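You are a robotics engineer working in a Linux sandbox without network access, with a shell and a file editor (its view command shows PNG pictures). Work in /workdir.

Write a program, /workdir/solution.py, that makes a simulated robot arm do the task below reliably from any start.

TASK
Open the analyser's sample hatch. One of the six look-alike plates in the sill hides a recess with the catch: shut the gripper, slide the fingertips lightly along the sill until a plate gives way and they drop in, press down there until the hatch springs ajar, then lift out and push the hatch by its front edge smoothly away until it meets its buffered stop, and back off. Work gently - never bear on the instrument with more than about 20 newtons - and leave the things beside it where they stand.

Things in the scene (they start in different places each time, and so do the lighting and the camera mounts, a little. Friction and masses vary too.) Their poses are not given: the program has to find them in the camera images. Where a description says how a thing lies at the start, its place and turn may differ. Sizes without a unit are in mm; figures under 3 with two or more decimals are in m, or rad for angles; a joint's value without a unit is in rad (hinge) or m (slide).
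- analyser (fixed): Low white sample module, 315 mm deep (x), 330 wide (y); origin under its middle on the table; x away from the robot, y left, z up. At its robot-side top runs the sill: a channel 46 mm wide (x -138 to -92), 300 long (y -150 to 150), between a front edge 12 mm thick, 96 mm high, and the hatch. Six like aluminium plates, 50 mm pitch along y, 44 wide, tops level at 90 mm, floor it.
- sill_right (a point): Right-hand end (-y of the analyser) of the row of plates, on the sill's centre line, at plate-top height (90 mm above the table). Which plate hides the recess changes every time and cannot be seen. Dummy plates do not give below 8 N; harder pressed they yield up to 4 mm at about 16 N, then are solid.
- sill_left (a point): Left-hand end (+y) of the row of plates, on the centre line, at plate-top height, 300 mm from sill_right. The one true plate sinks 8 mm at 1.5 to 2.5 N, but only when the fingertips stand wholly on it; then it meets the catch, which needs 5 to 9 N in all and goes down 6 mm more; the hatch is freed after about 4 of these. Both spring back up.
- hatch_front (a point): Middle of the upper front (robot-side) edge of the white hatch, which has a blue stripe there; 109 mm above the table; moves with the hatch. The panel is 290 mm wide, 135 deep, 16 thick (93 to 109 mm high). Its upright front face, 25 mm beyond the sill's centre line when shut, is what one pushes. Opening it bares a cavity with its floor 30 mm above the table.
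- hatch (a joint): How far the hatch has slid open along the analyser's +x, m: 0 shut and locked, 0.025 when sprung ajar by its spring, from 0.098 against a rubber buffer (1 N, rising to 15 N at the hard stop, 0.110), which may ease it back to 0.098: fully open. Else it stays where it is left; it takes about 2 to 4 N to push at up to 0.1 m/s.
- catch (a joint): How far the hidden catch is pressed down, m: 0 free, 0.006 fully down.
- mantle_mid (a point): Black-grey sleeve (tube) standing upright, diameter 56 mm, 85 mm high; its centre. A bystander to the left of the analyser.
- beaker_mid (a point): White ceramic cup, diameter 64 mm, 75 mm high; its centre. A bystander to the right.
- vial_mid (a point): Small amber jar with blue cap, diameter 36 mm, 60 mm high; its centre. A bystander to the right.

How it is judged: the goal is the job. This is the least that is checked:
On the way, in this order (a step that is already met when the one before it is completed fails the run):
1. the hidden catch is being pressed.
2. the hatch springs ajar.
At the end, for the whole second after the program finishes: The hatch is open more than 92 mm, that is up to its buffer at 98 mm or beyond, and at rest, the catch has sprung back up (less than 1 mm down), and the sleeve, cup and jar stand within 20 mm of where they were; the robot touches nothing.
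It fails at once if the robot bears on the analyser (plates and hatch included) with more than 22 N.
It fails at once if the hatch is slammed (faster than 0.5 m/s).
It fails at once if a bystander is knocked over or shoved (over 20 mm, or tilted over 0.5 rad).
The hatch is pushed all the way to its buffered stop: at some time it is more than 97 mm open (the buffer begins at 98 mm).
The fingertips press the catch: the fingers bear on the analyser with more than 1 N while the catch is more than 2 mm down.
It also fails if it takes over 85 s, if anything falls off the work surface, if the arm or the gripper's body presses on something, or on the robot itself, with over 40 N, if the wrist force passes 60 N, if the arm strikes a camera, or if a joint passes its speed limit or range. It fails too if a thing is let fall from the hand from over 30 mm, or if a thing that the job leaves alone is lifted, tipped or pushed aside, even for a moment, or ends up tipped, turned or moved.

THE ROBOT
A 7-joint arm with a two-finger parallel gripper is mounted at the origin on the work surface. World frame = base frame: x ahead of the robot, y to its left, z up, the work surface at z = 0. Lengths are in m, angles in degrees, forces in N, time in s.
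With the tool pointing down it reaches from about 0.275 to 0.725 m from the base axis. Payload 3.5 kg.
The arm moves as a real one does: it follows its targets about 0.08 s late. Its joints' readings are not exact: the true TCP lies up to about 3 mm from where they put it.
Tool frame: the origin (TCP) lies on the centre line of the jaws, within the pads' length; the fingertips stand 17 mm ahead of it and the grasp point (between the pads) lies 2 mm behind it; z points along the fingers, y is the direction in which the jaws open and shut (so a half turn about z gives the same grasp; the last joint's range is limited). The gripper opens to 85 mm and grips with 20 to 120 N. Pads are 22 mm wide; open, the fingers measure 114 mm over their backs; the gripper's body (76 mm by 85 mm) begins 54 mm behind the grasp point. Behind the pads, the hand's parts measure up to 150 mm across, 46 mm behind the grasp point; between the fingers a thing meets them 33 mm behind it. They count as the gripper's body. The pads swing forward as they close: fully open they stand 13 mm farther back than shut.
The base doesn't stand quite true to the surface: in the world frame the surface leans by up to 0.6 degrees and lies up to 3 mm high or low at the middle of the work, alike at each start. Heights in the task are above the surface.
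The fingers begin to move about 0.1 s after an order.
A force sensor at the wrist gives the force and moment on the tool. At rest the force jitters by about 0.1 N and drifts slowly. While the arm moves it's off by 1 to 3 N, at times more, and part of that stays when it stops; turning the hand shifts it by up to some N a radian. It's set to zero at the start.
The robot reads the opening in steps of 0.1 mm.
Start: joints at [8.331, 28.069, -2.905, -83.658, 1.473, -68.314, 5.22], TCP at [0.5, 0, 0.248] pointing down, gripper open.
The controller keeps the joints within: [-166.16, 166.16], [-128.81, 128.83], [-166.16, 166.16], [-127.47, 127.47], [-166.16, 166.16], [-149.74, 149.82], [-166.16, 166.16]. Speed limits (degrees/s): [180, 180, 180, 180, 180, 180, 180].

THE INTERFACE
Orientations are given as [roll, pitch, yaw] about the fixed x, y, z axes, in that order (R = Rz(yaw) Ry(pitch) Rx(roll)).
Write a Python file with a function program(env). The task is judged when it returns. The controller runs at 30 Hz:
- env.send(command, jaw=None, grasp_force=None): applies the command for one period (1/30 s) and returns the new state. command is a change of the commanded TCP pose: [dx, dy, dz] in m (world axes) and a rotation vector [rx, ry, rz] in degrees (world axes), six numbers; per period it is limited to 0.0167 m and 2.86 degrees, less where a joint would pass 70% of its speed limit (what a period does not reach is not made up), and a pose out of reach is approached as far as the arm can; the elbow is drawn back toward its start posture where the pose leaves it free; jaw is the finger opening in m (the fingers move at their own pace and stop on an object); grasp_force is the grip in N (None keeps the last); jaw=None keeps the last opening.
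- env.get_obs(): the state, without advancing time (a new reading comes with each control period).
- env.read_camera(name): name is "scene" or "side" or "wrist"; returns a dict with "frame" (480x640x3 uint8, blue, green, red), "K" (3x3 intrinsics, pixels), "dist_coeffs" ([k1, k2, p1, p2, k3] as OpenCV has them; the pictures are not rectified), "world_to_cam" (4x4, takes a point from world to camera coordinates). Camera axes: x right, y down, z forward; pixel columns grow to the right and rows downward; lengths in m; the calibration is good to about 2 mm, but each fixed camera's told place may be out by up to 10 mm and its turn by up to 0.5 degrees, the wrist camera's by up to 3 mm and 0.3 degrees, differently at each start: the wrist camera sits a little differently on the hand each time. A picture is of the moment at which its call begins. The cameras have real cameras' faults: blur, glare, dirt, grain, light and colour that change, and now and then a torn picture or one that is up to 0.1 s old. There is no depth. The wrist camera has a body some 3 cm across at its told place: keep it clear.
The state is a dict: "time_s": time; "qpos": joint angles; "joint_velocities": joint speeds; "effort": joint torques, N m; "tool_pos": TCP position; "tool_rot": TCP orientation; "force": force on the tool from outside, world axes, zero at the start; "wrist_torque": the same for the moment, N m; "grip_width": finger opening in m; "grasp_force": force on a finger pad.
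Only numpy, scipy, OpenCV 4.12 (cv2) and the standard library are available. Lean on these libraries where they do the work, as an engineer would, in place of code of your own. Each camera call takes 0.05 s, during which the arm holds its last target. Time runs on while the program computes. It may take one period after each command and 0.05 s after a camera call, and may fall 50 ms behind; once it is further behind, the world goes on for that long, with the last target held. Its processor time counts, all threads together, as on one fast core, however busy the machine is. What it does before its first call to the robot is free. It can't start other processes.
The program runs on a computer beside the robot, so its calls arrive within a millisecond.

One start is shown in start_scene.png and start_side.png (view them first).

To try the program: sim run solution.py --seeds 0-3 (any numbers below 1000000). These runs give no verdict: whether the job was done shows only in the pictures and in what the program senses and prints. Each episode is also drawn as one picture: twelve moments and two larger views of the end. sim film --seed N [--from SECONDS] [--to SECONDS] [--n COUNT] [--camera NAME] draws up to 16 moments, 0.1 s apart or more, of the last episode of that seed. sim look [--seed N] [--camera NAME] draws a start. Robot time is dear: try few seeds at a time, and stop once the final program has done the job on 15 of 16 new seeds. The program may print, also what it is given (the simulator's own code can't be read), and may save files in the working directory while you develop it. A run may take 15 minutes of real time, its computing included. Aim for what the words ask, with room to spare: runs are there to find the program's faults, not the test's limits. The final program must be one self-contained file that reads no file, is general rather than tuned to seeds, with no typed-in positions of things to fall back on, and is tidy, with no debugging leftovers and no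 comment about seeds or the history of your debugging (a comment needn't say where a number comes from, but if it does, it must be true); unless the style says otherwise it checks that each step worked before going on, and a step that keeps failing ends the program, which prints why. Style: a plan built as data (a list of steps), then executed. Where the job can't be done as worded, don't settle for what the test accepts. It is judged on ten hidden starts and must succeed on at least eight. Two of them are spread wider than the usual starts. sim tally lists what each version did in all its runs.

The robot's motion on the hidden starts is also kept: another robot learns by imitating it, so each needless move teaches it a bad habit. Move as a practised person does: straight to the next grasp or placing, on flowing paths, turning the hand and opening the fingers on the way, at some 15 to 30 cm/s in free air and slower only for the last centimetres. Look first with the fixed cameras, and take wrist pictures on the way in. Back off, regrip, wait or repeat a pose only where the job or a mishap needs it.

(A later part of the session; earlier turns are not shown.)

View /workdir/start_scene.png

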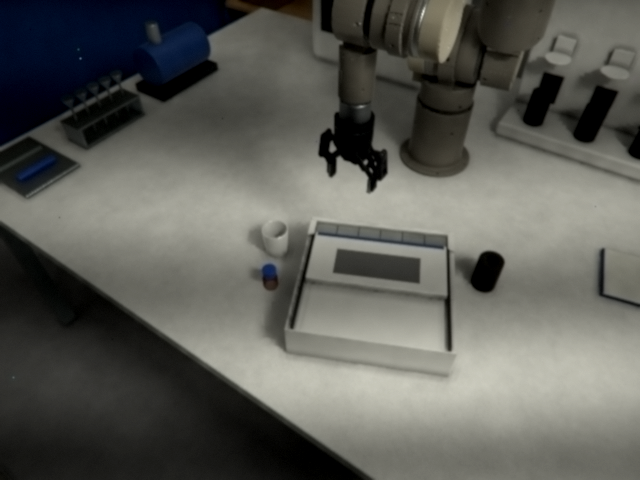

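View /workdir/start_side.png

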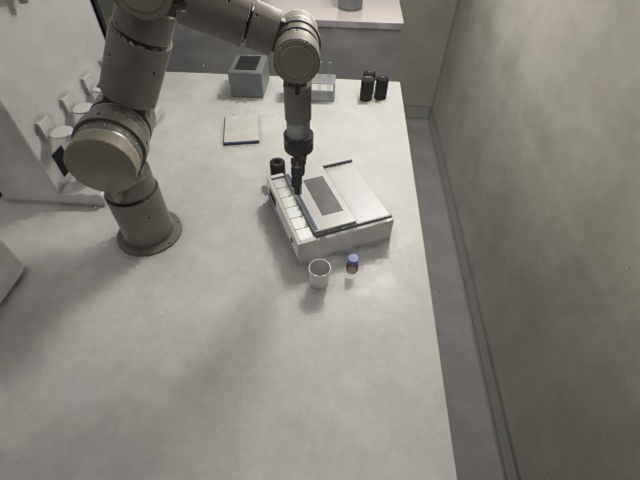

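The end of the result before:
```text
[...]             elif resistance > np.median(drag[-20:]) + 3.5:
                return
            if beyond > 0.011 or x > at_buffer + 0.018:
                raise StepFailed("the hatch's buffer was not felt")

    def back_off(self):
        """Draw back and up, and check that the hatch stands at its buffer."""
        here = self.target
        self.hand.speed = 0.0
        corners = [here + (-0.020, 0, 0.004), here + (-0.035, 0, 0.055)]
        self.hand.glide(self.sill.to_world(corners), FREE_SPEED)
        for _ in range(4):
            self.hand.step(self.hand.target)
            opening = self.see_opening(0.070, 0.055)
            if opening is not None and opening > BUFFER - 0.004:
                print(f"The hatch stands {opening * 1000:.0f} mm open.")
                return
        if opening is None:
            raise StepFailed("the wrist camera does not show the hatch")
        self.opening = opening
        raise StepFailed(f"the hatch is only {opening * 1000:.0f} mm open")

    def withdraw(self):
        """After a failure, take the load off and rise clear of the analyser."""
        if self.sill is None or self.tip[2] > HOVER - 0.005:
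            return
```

```bash
cd /workdir; sim run solution.py --seeds 1000-1007
```

```text
seed 1000: ran (14.12 s, 0.25 s of it while the program computed)
  peaks (forces smoothed over 0.04 s; joint_speed as a share of its limit): {'wrist_N': 9.56, 'joint_speed': 0.25}
  printed:
    The hatch stands 98 mm open.
seed 1001: ran (8.75 s, 0.25 s of it while the program computed)
  peaks (forces smoothed over 0.04 s; joint_speed as a share of its limit): {'wrist_N': 11.1, 'joint_speed': 0.17}
  printed:
    The hatch stands 96 mm open.
seed 1002: ran (14.71 s, 0.24 s of it while the program computed)
  peaks (forces smoothed over 0.04 s; joint_speed as a share of its limit): {'wrist_N': 9.06, 'joint_speed': 0.27}
  printed:
    The hatch stands 98 mm open.
seed 1003: ran (8.37 s, 0.23 s of it while the program computed)
  peaks (forces smoothed over 0.04 s; joint_speed as a share of its limit): {'wrist_N': 9.75, 'joint_speed': 0.15}
  printed:
    The hatch stands 97 mm open.
seed 1004: ran (15.07 s, 0.23 s of it while the program computed)
  peaks (forces smoothed over 0.04 s; joint_speed as a share of its limit): {'wrist_N': 9.78, 'joint_speed': 0.16}
  printed:
    The hatch stands 98 mm open.
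seed 1005: ran (10.69 s, 0.23 s of it while the program computed)
  peaks (forces smoothed over 0.04 s; joint_speed as a share of its limit): {'wrist_N': 11.83, 'joint_speed': 0.12}
  printed:
    The hatch stands 98 mm open.
seed 1006: ran (8.14 s, 0.24 s of it while the program computed)
  peaks (forces smoothed over 0.04 s; joint_speed as a share of its limit): {'wrist_N': 7.98, 'joint_speed': 0.16}
  printed:
    The hatch stands 98 mm open.
seed 1007: ran (12.64 s, 0.24 s of it while the program computed)
  peaks (forces smoothed over 0.04 s; joint_speed as a share of its limit): {'wrist_N': 10.76, 'joint_speed': 0.22}
  printed:
    The hatch stands 98 mm open.
seed 1000 drawn, picture: /workdir/pics/film_48_1000.png
seed 1001 drawn, picture: /workdir/pics/film_48_1001.png
seed 1002 drawn, picture: /workdir/pics/film_48_1002.png
seed 1003 drawn, picture: /workdir/pics/film_48_1003.png
seed 1004 drawn, picture: /workdir/pics/film_48_1004.png
seed 1005 drawn, picture: /workdir/pics/film_48_1005.png
seed 1006 drawn, picture: /workdir/pics/film_48_1006.png
seed 1007 drawn, picture: /workdir/pics/film_48_1007.png
8 run
```

```bash
cd /workdir; sim run solution.py --seeds 1008-1015 | grep -v printed; python3 - <<'E'
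import cv2,glob,numpy as np
for k,r in enumerate((range(1000,1008),range(1008,1016))):
    t=[]
    for s in r:
        im=cv2.imread(sorted(glob.glob(f'pics/film_*_{s}.png'))[-1])
        a=cv2.resize(im[:225,:300],(400,300)); b=cv2.resize(im[450:675,900:],(400,300)); w=cv2.resize(im[675:,:600],(400,300))
        x=np.hstack([a[:,60:340],b[:,60:340],w]); cv2.putText(x,str(s),(5,290),0,0.7,(0,255,255),2); t.append(x)
    cv2.imwrite(f'data/end{k}.png',np.vstack([np.hstack(t[i:i+2]) for i in range(0,8,2)]))
E
```

View /workdir/data/end0.png

View /workdir/data/end1.png

```text
seed 1008: ran (11.98 s, 0.25 s of it while the program computed)
  peaks (forces smoothed over 0.04 s; joint_speed as a share of its limit): {'wrist_N': 8.07, 'joint_speed': 0.3}
    The hatch stands 98 mm open.
seed 1009: ran (11.58 s, 0.25 s of it while the program computed)
  peaks (forces smoothed over 0.04 s; joint_speed as a share of its limit): {'wrist_N': 8.87, 'joint_speed': 0.36}
    The hatch stands 98 mm open.
seed 1010: ran (12.77 s, 0.24 s of it while the program computed)
  peaks (forces smoothed over 0.04 s; joint_speed as a share of its limit): {'wrist_N': 8.72, 'joint_speed': 0.32}
    The hatch stands 98 mm open.
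seed 1011: ran (10.42 s, 0.25 s of it while the program computed)
  peaks (forces smoothed over 0.04 s; joint_speed as a share of its limit): {'wrist_N': 10.16, 'joint_speed': 0.14}
    The hatch stands 98 mm open.
seed 1012: ran (13.0 s, 0.23 s of it while the program computed)
  peaks (forces smoothed over 0.04 s; joint_speed as a share of its limit): {'wrist_N': 13.15, 'joint_speed': 0.15}
    The hatch stands 98 mm open.
seed 1013: ran (13.33 s, 0.27 s of it while the program computed)
  peaks (forces smoothed over 0.04 s; joint_speed as a share of its limit): {'wrist_N': 8.81, 'joint_speed': 0.27}
    The hatch stands 98 mm open.
seed 1014: ran (10.78 s, 0.25 s of it while the program computed)
  peaks (forces smoothed over 0.04 s; joint_speed as a share of its limit): {'wrist_N': 10.42, 'joint_speed': 0.15}
    The hatch stands 98 mm open.
seed 1015: ran (7.94 s, 0.24 s of it while the program computed)
  peaks (forces smoothed over 0.04 s; joint_speed as a share of its limit): {'wrist_N': 7.52, 'joint_speed': 0.17}
    The hatch stands 96 mm open.
seed 1008 drawn, picture: /workdir/pics/film_56_1008.png
seed 1009 drawn, picture: /workdir/pics/film_56_1009.png
seed 1010 drawn, picture: /workdir/pics/film_56_1010.png
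seed 1011 drawn, picture: /workdir/pics/film_56_1011.png
seed 1012 drawn, picture: /workdir/pics/film_56_1012.png
seed 1013 drawn, picture: /workdir/pics/film_56_1013.png
seed 1014 drawn, picture: /workdir/pics/film_56_1014.png
seed 1015 drawn, picture: /workdir/pics/film_56_1015.png
8 run
```

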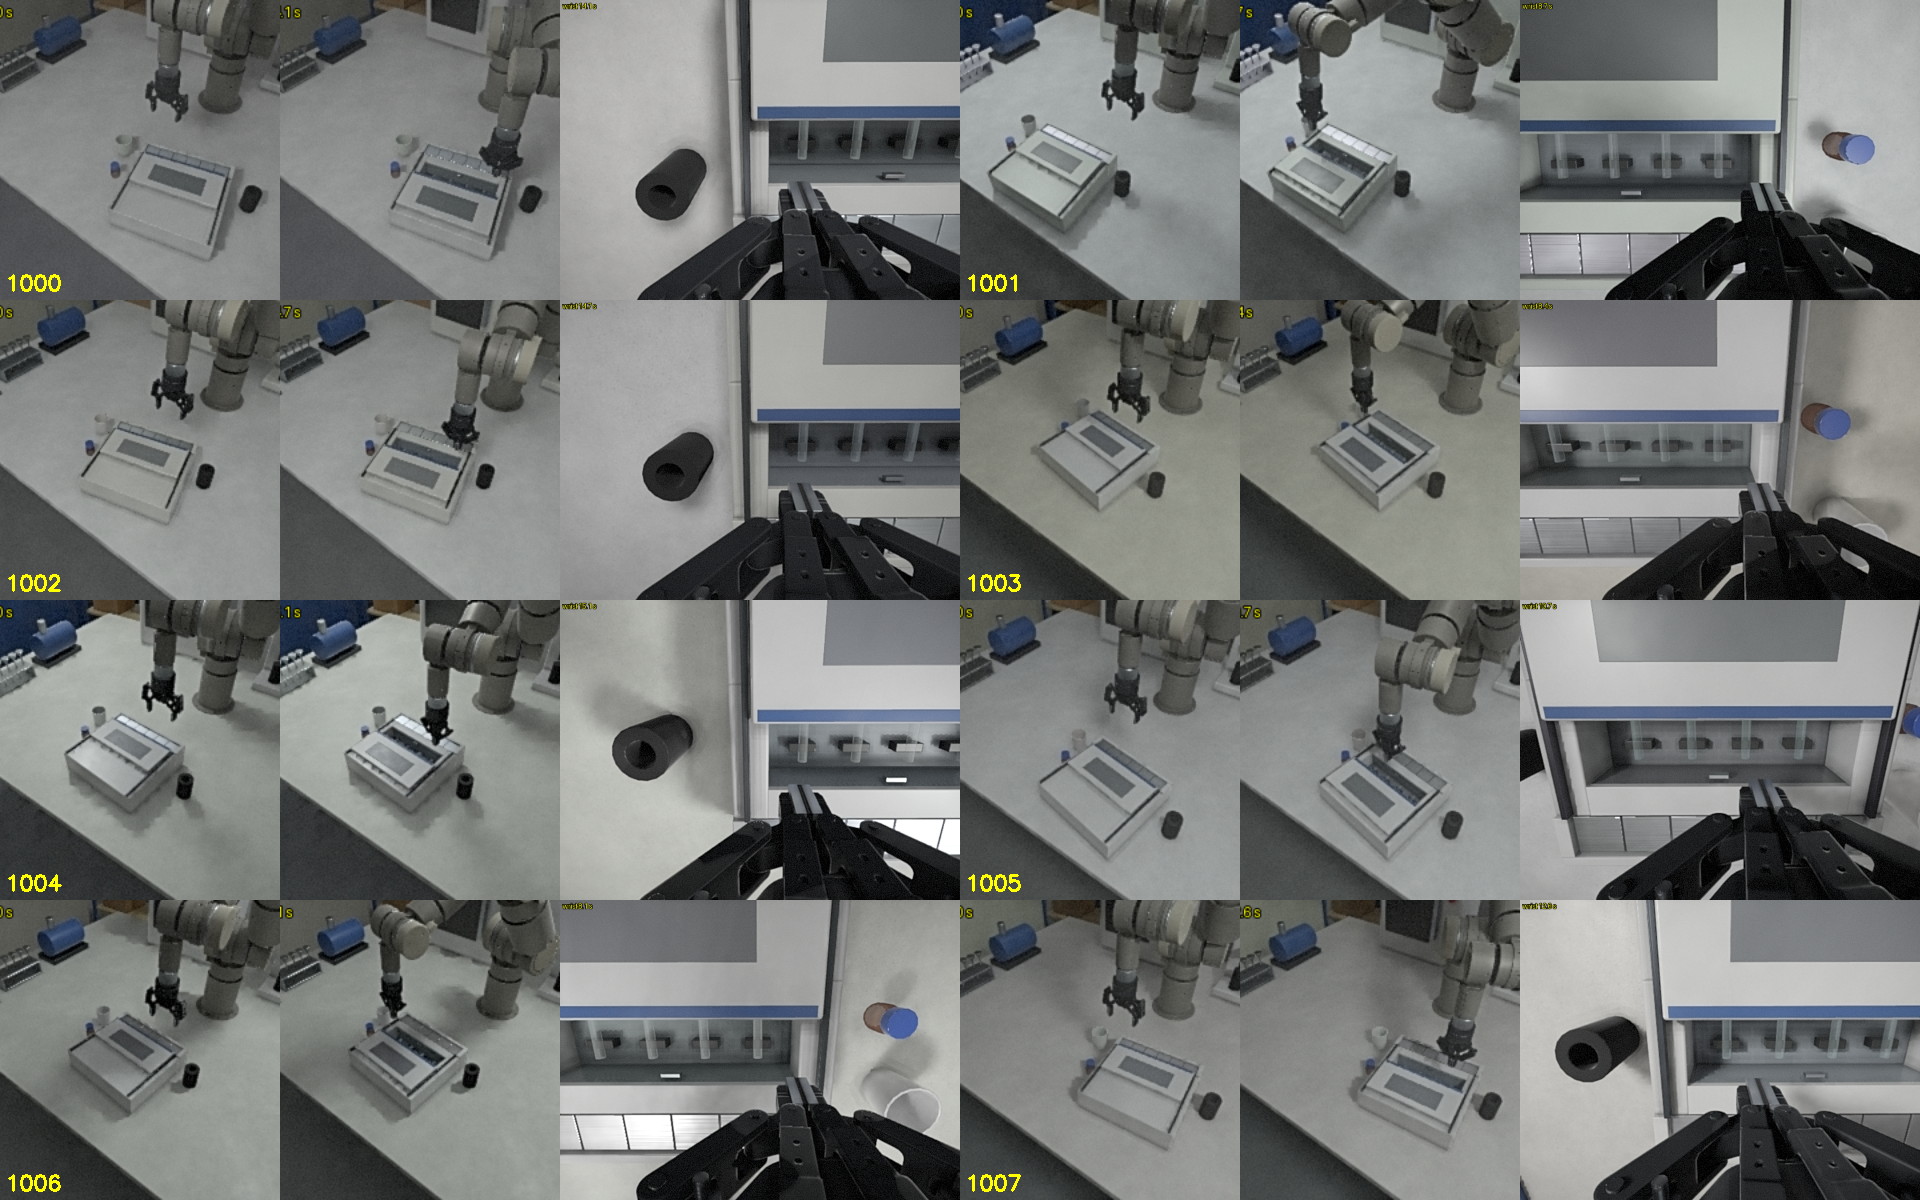

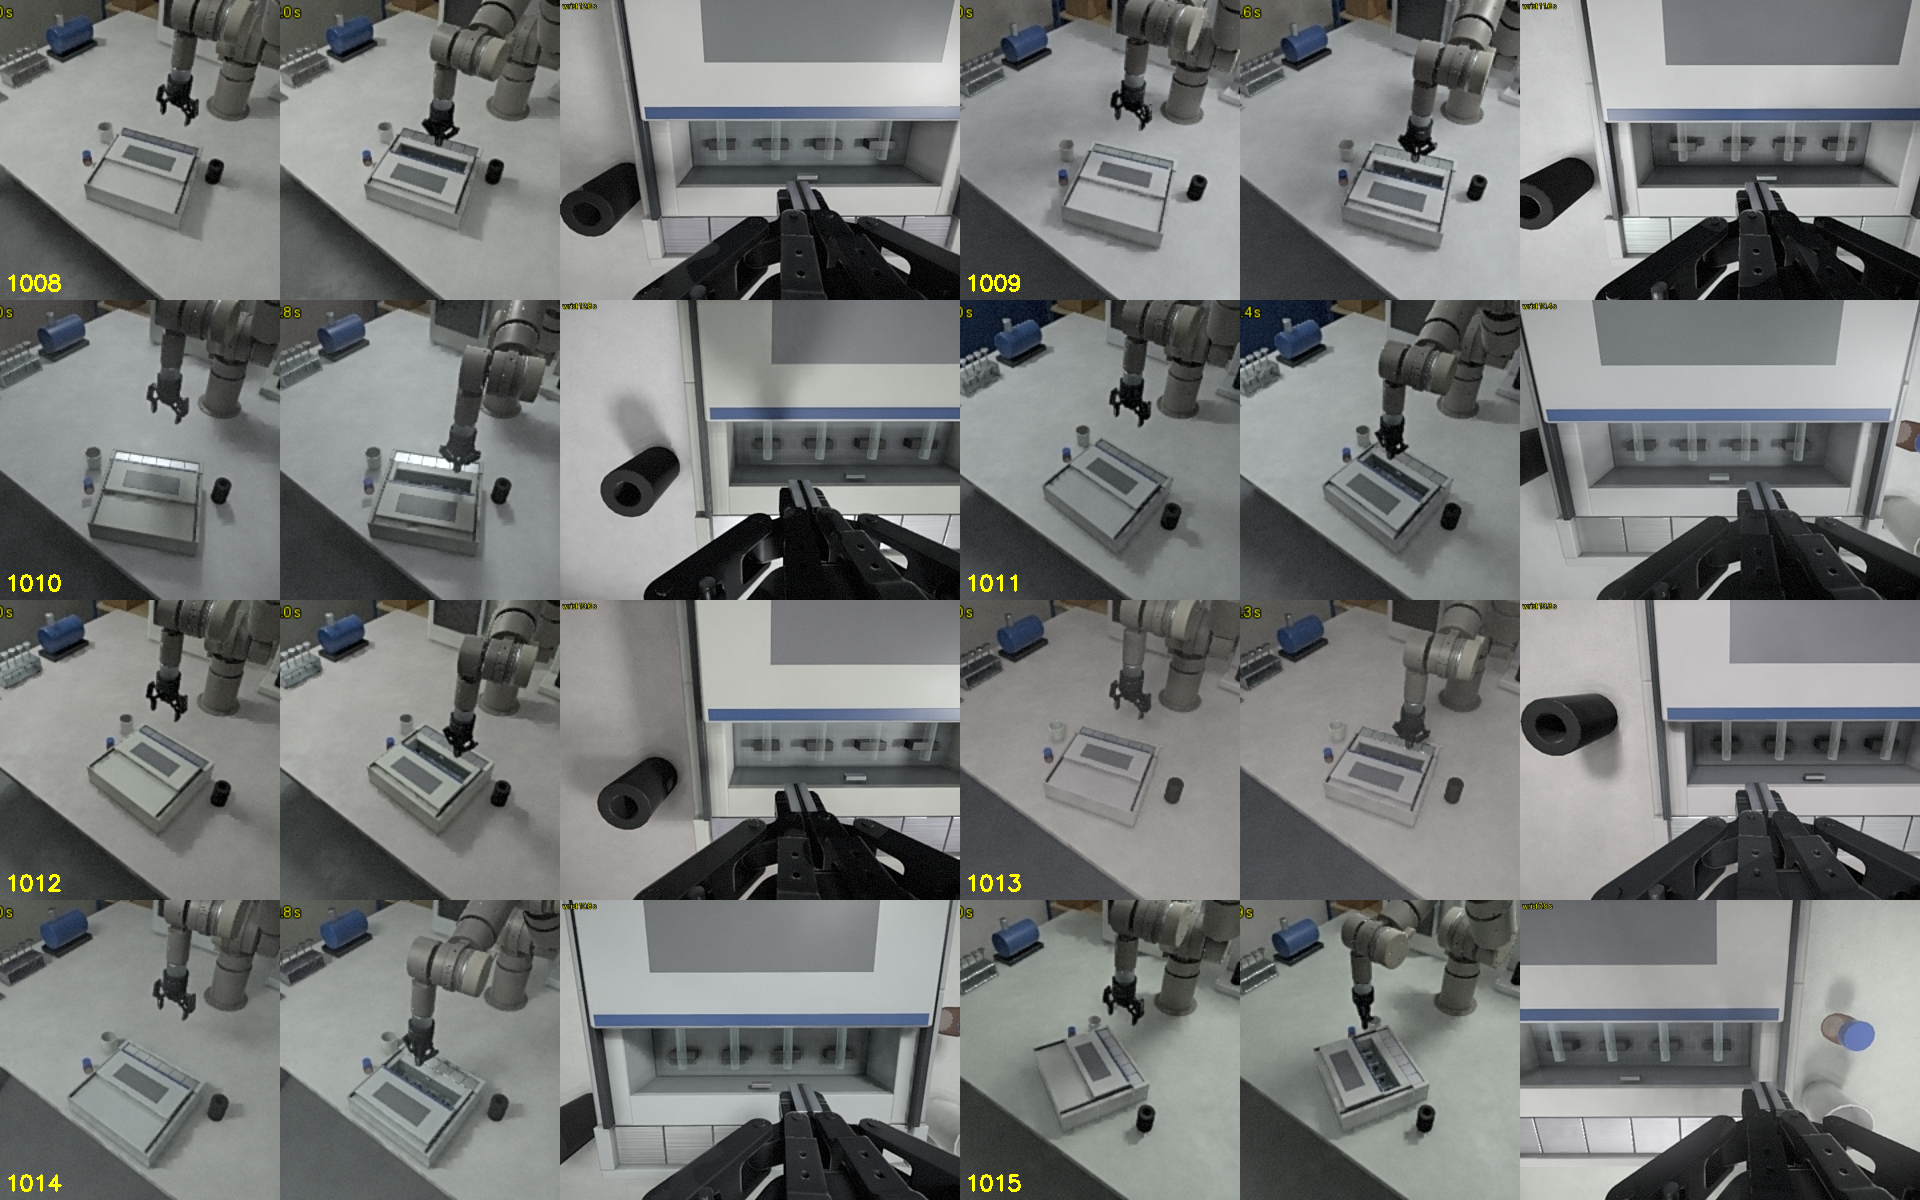

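```bash
cd /workdir; sim tally | tail -30; mkdir -p dev && mv grab.py meas.py vis.py t?.py p?.py plot.py exp*.py dev*.py harness.py data dev/; rm -rf __pycache__; ls; tail -45 solution.py
```

```text
version 1, grab.py: 6 runs, on seeds 0-5; peak wrist force 0 N, highest fall 0 mm, largest shift of a thing to be left alone 0 mm
version 2, grab.py: 16 runs, on seeds 0-15; peak wrist force 0 N, highest fall 0 mm, largest shift of a thing to be left alone 0 mm
version 3, exp1.py: 3 runs, on seeds 0-2; peak wrist force 29 N, highest fall 0 mm, largest shift of a thing to be left alone 0 mm
version 4, dev.py: 4 runs, on seeds 0-3; peak wrist force 25 N, highest fall 0 mm, largest shift of a thing to be left alone 0 mm
version 5, exp2.py: 2 runs, on seeds 2-3; peak wrist force 25 N, highest fall 0 mm, largest shift of a thing to be left alone 0 mm
version 6, exp2.py: 2 runs, on seeds 3-4; peak wrist force 21 N, highest fall 0 mm, largest shift of a thing to be left alone 0 mm
version 7, dev.py: 4 runs, on seeds 0,3,8,11; peak wrist force 11 N, highest fall 0 mm, largest shift of a thing to be left alone 0 mm
version 8, devA.py: 2 runs, on seeds 2,8; peak wrist force 9 N, highest fall 0 mm, largest shift of a thing to be left alone 0 mm
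version 9, devB.py: 1 runs, on seeds 3; peak wrist force 13 N, highest fall 0 mm, largest shift of a thing to be left alone 0 mm
version 10, solution.py as it stands: 16 runs, on seeds 1000-1015; peak wrist force 13 N, highest fall 0 mm, largest shift of a thing to be left alone 0 mm
dev
pics
solution.py
start_scene.png
start_side.png
    def withdraw(self):
        """After a failure, take the load off and rise clear of the analyser."""
        if self.sill is None or self.tip[2] > HOVER - 0.005:
            return
        self.hand.step(self.hand.tip, guarded=False)
        self.hand.speed = 0.0
        relief = np.clip(self.force * (0.0003, 0.0003, 0), -0.003, 0.003)
        clear = self.target + relief
        corners = [clear + (0, 0, 0.002), (*clear[:2], HOVER + 0.010)]
        self.hand.glide(self.sill.to_world(corners), HOVER_SPEED, guarded=False)


Step = namedtuple("Step", "name action retry_from")

PLAN = [
    Step("find the analyser", Job.find_analyser, "find the analyser"),
    Step("reach the sill", Job.reach_sill, "reach the sill"),
    Step("touch down", Job.touch_down, "reach the sill"),
    Step("slide along the sill", Job.slide, "reach the sill"),
    Step("press the catch", Job.press_catch, "reach the sill"),
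    Step("meet the hatch", Job.meet_hatch, "meet the hatch"),
    Step("push the hatch", Job.push_hatch, "back off"),
    Step("back off", Job.back_off, "meet the hatch"),
]
MAX_FAILURES = 3


def program(env):
    job = Job(env)
    names = [step.name for step in PLAN]
    failures = dict.fromkeys(names, 0)
    index = 0
    while index < len(PLAN):
        step = PLAN[index]
        try:
            step.action(job)
            index += 1
        except StepFailed as reason:
            print(f"Step '{step.name}' failed: {reason}.")
            job.withdraw()
            failures[step.name] += 1
            if failures[step.name] == MAX_FAILURES:
                print("It keeps failing, so the job is given up.")
                return
            index = names.index(step.retry_from)
```

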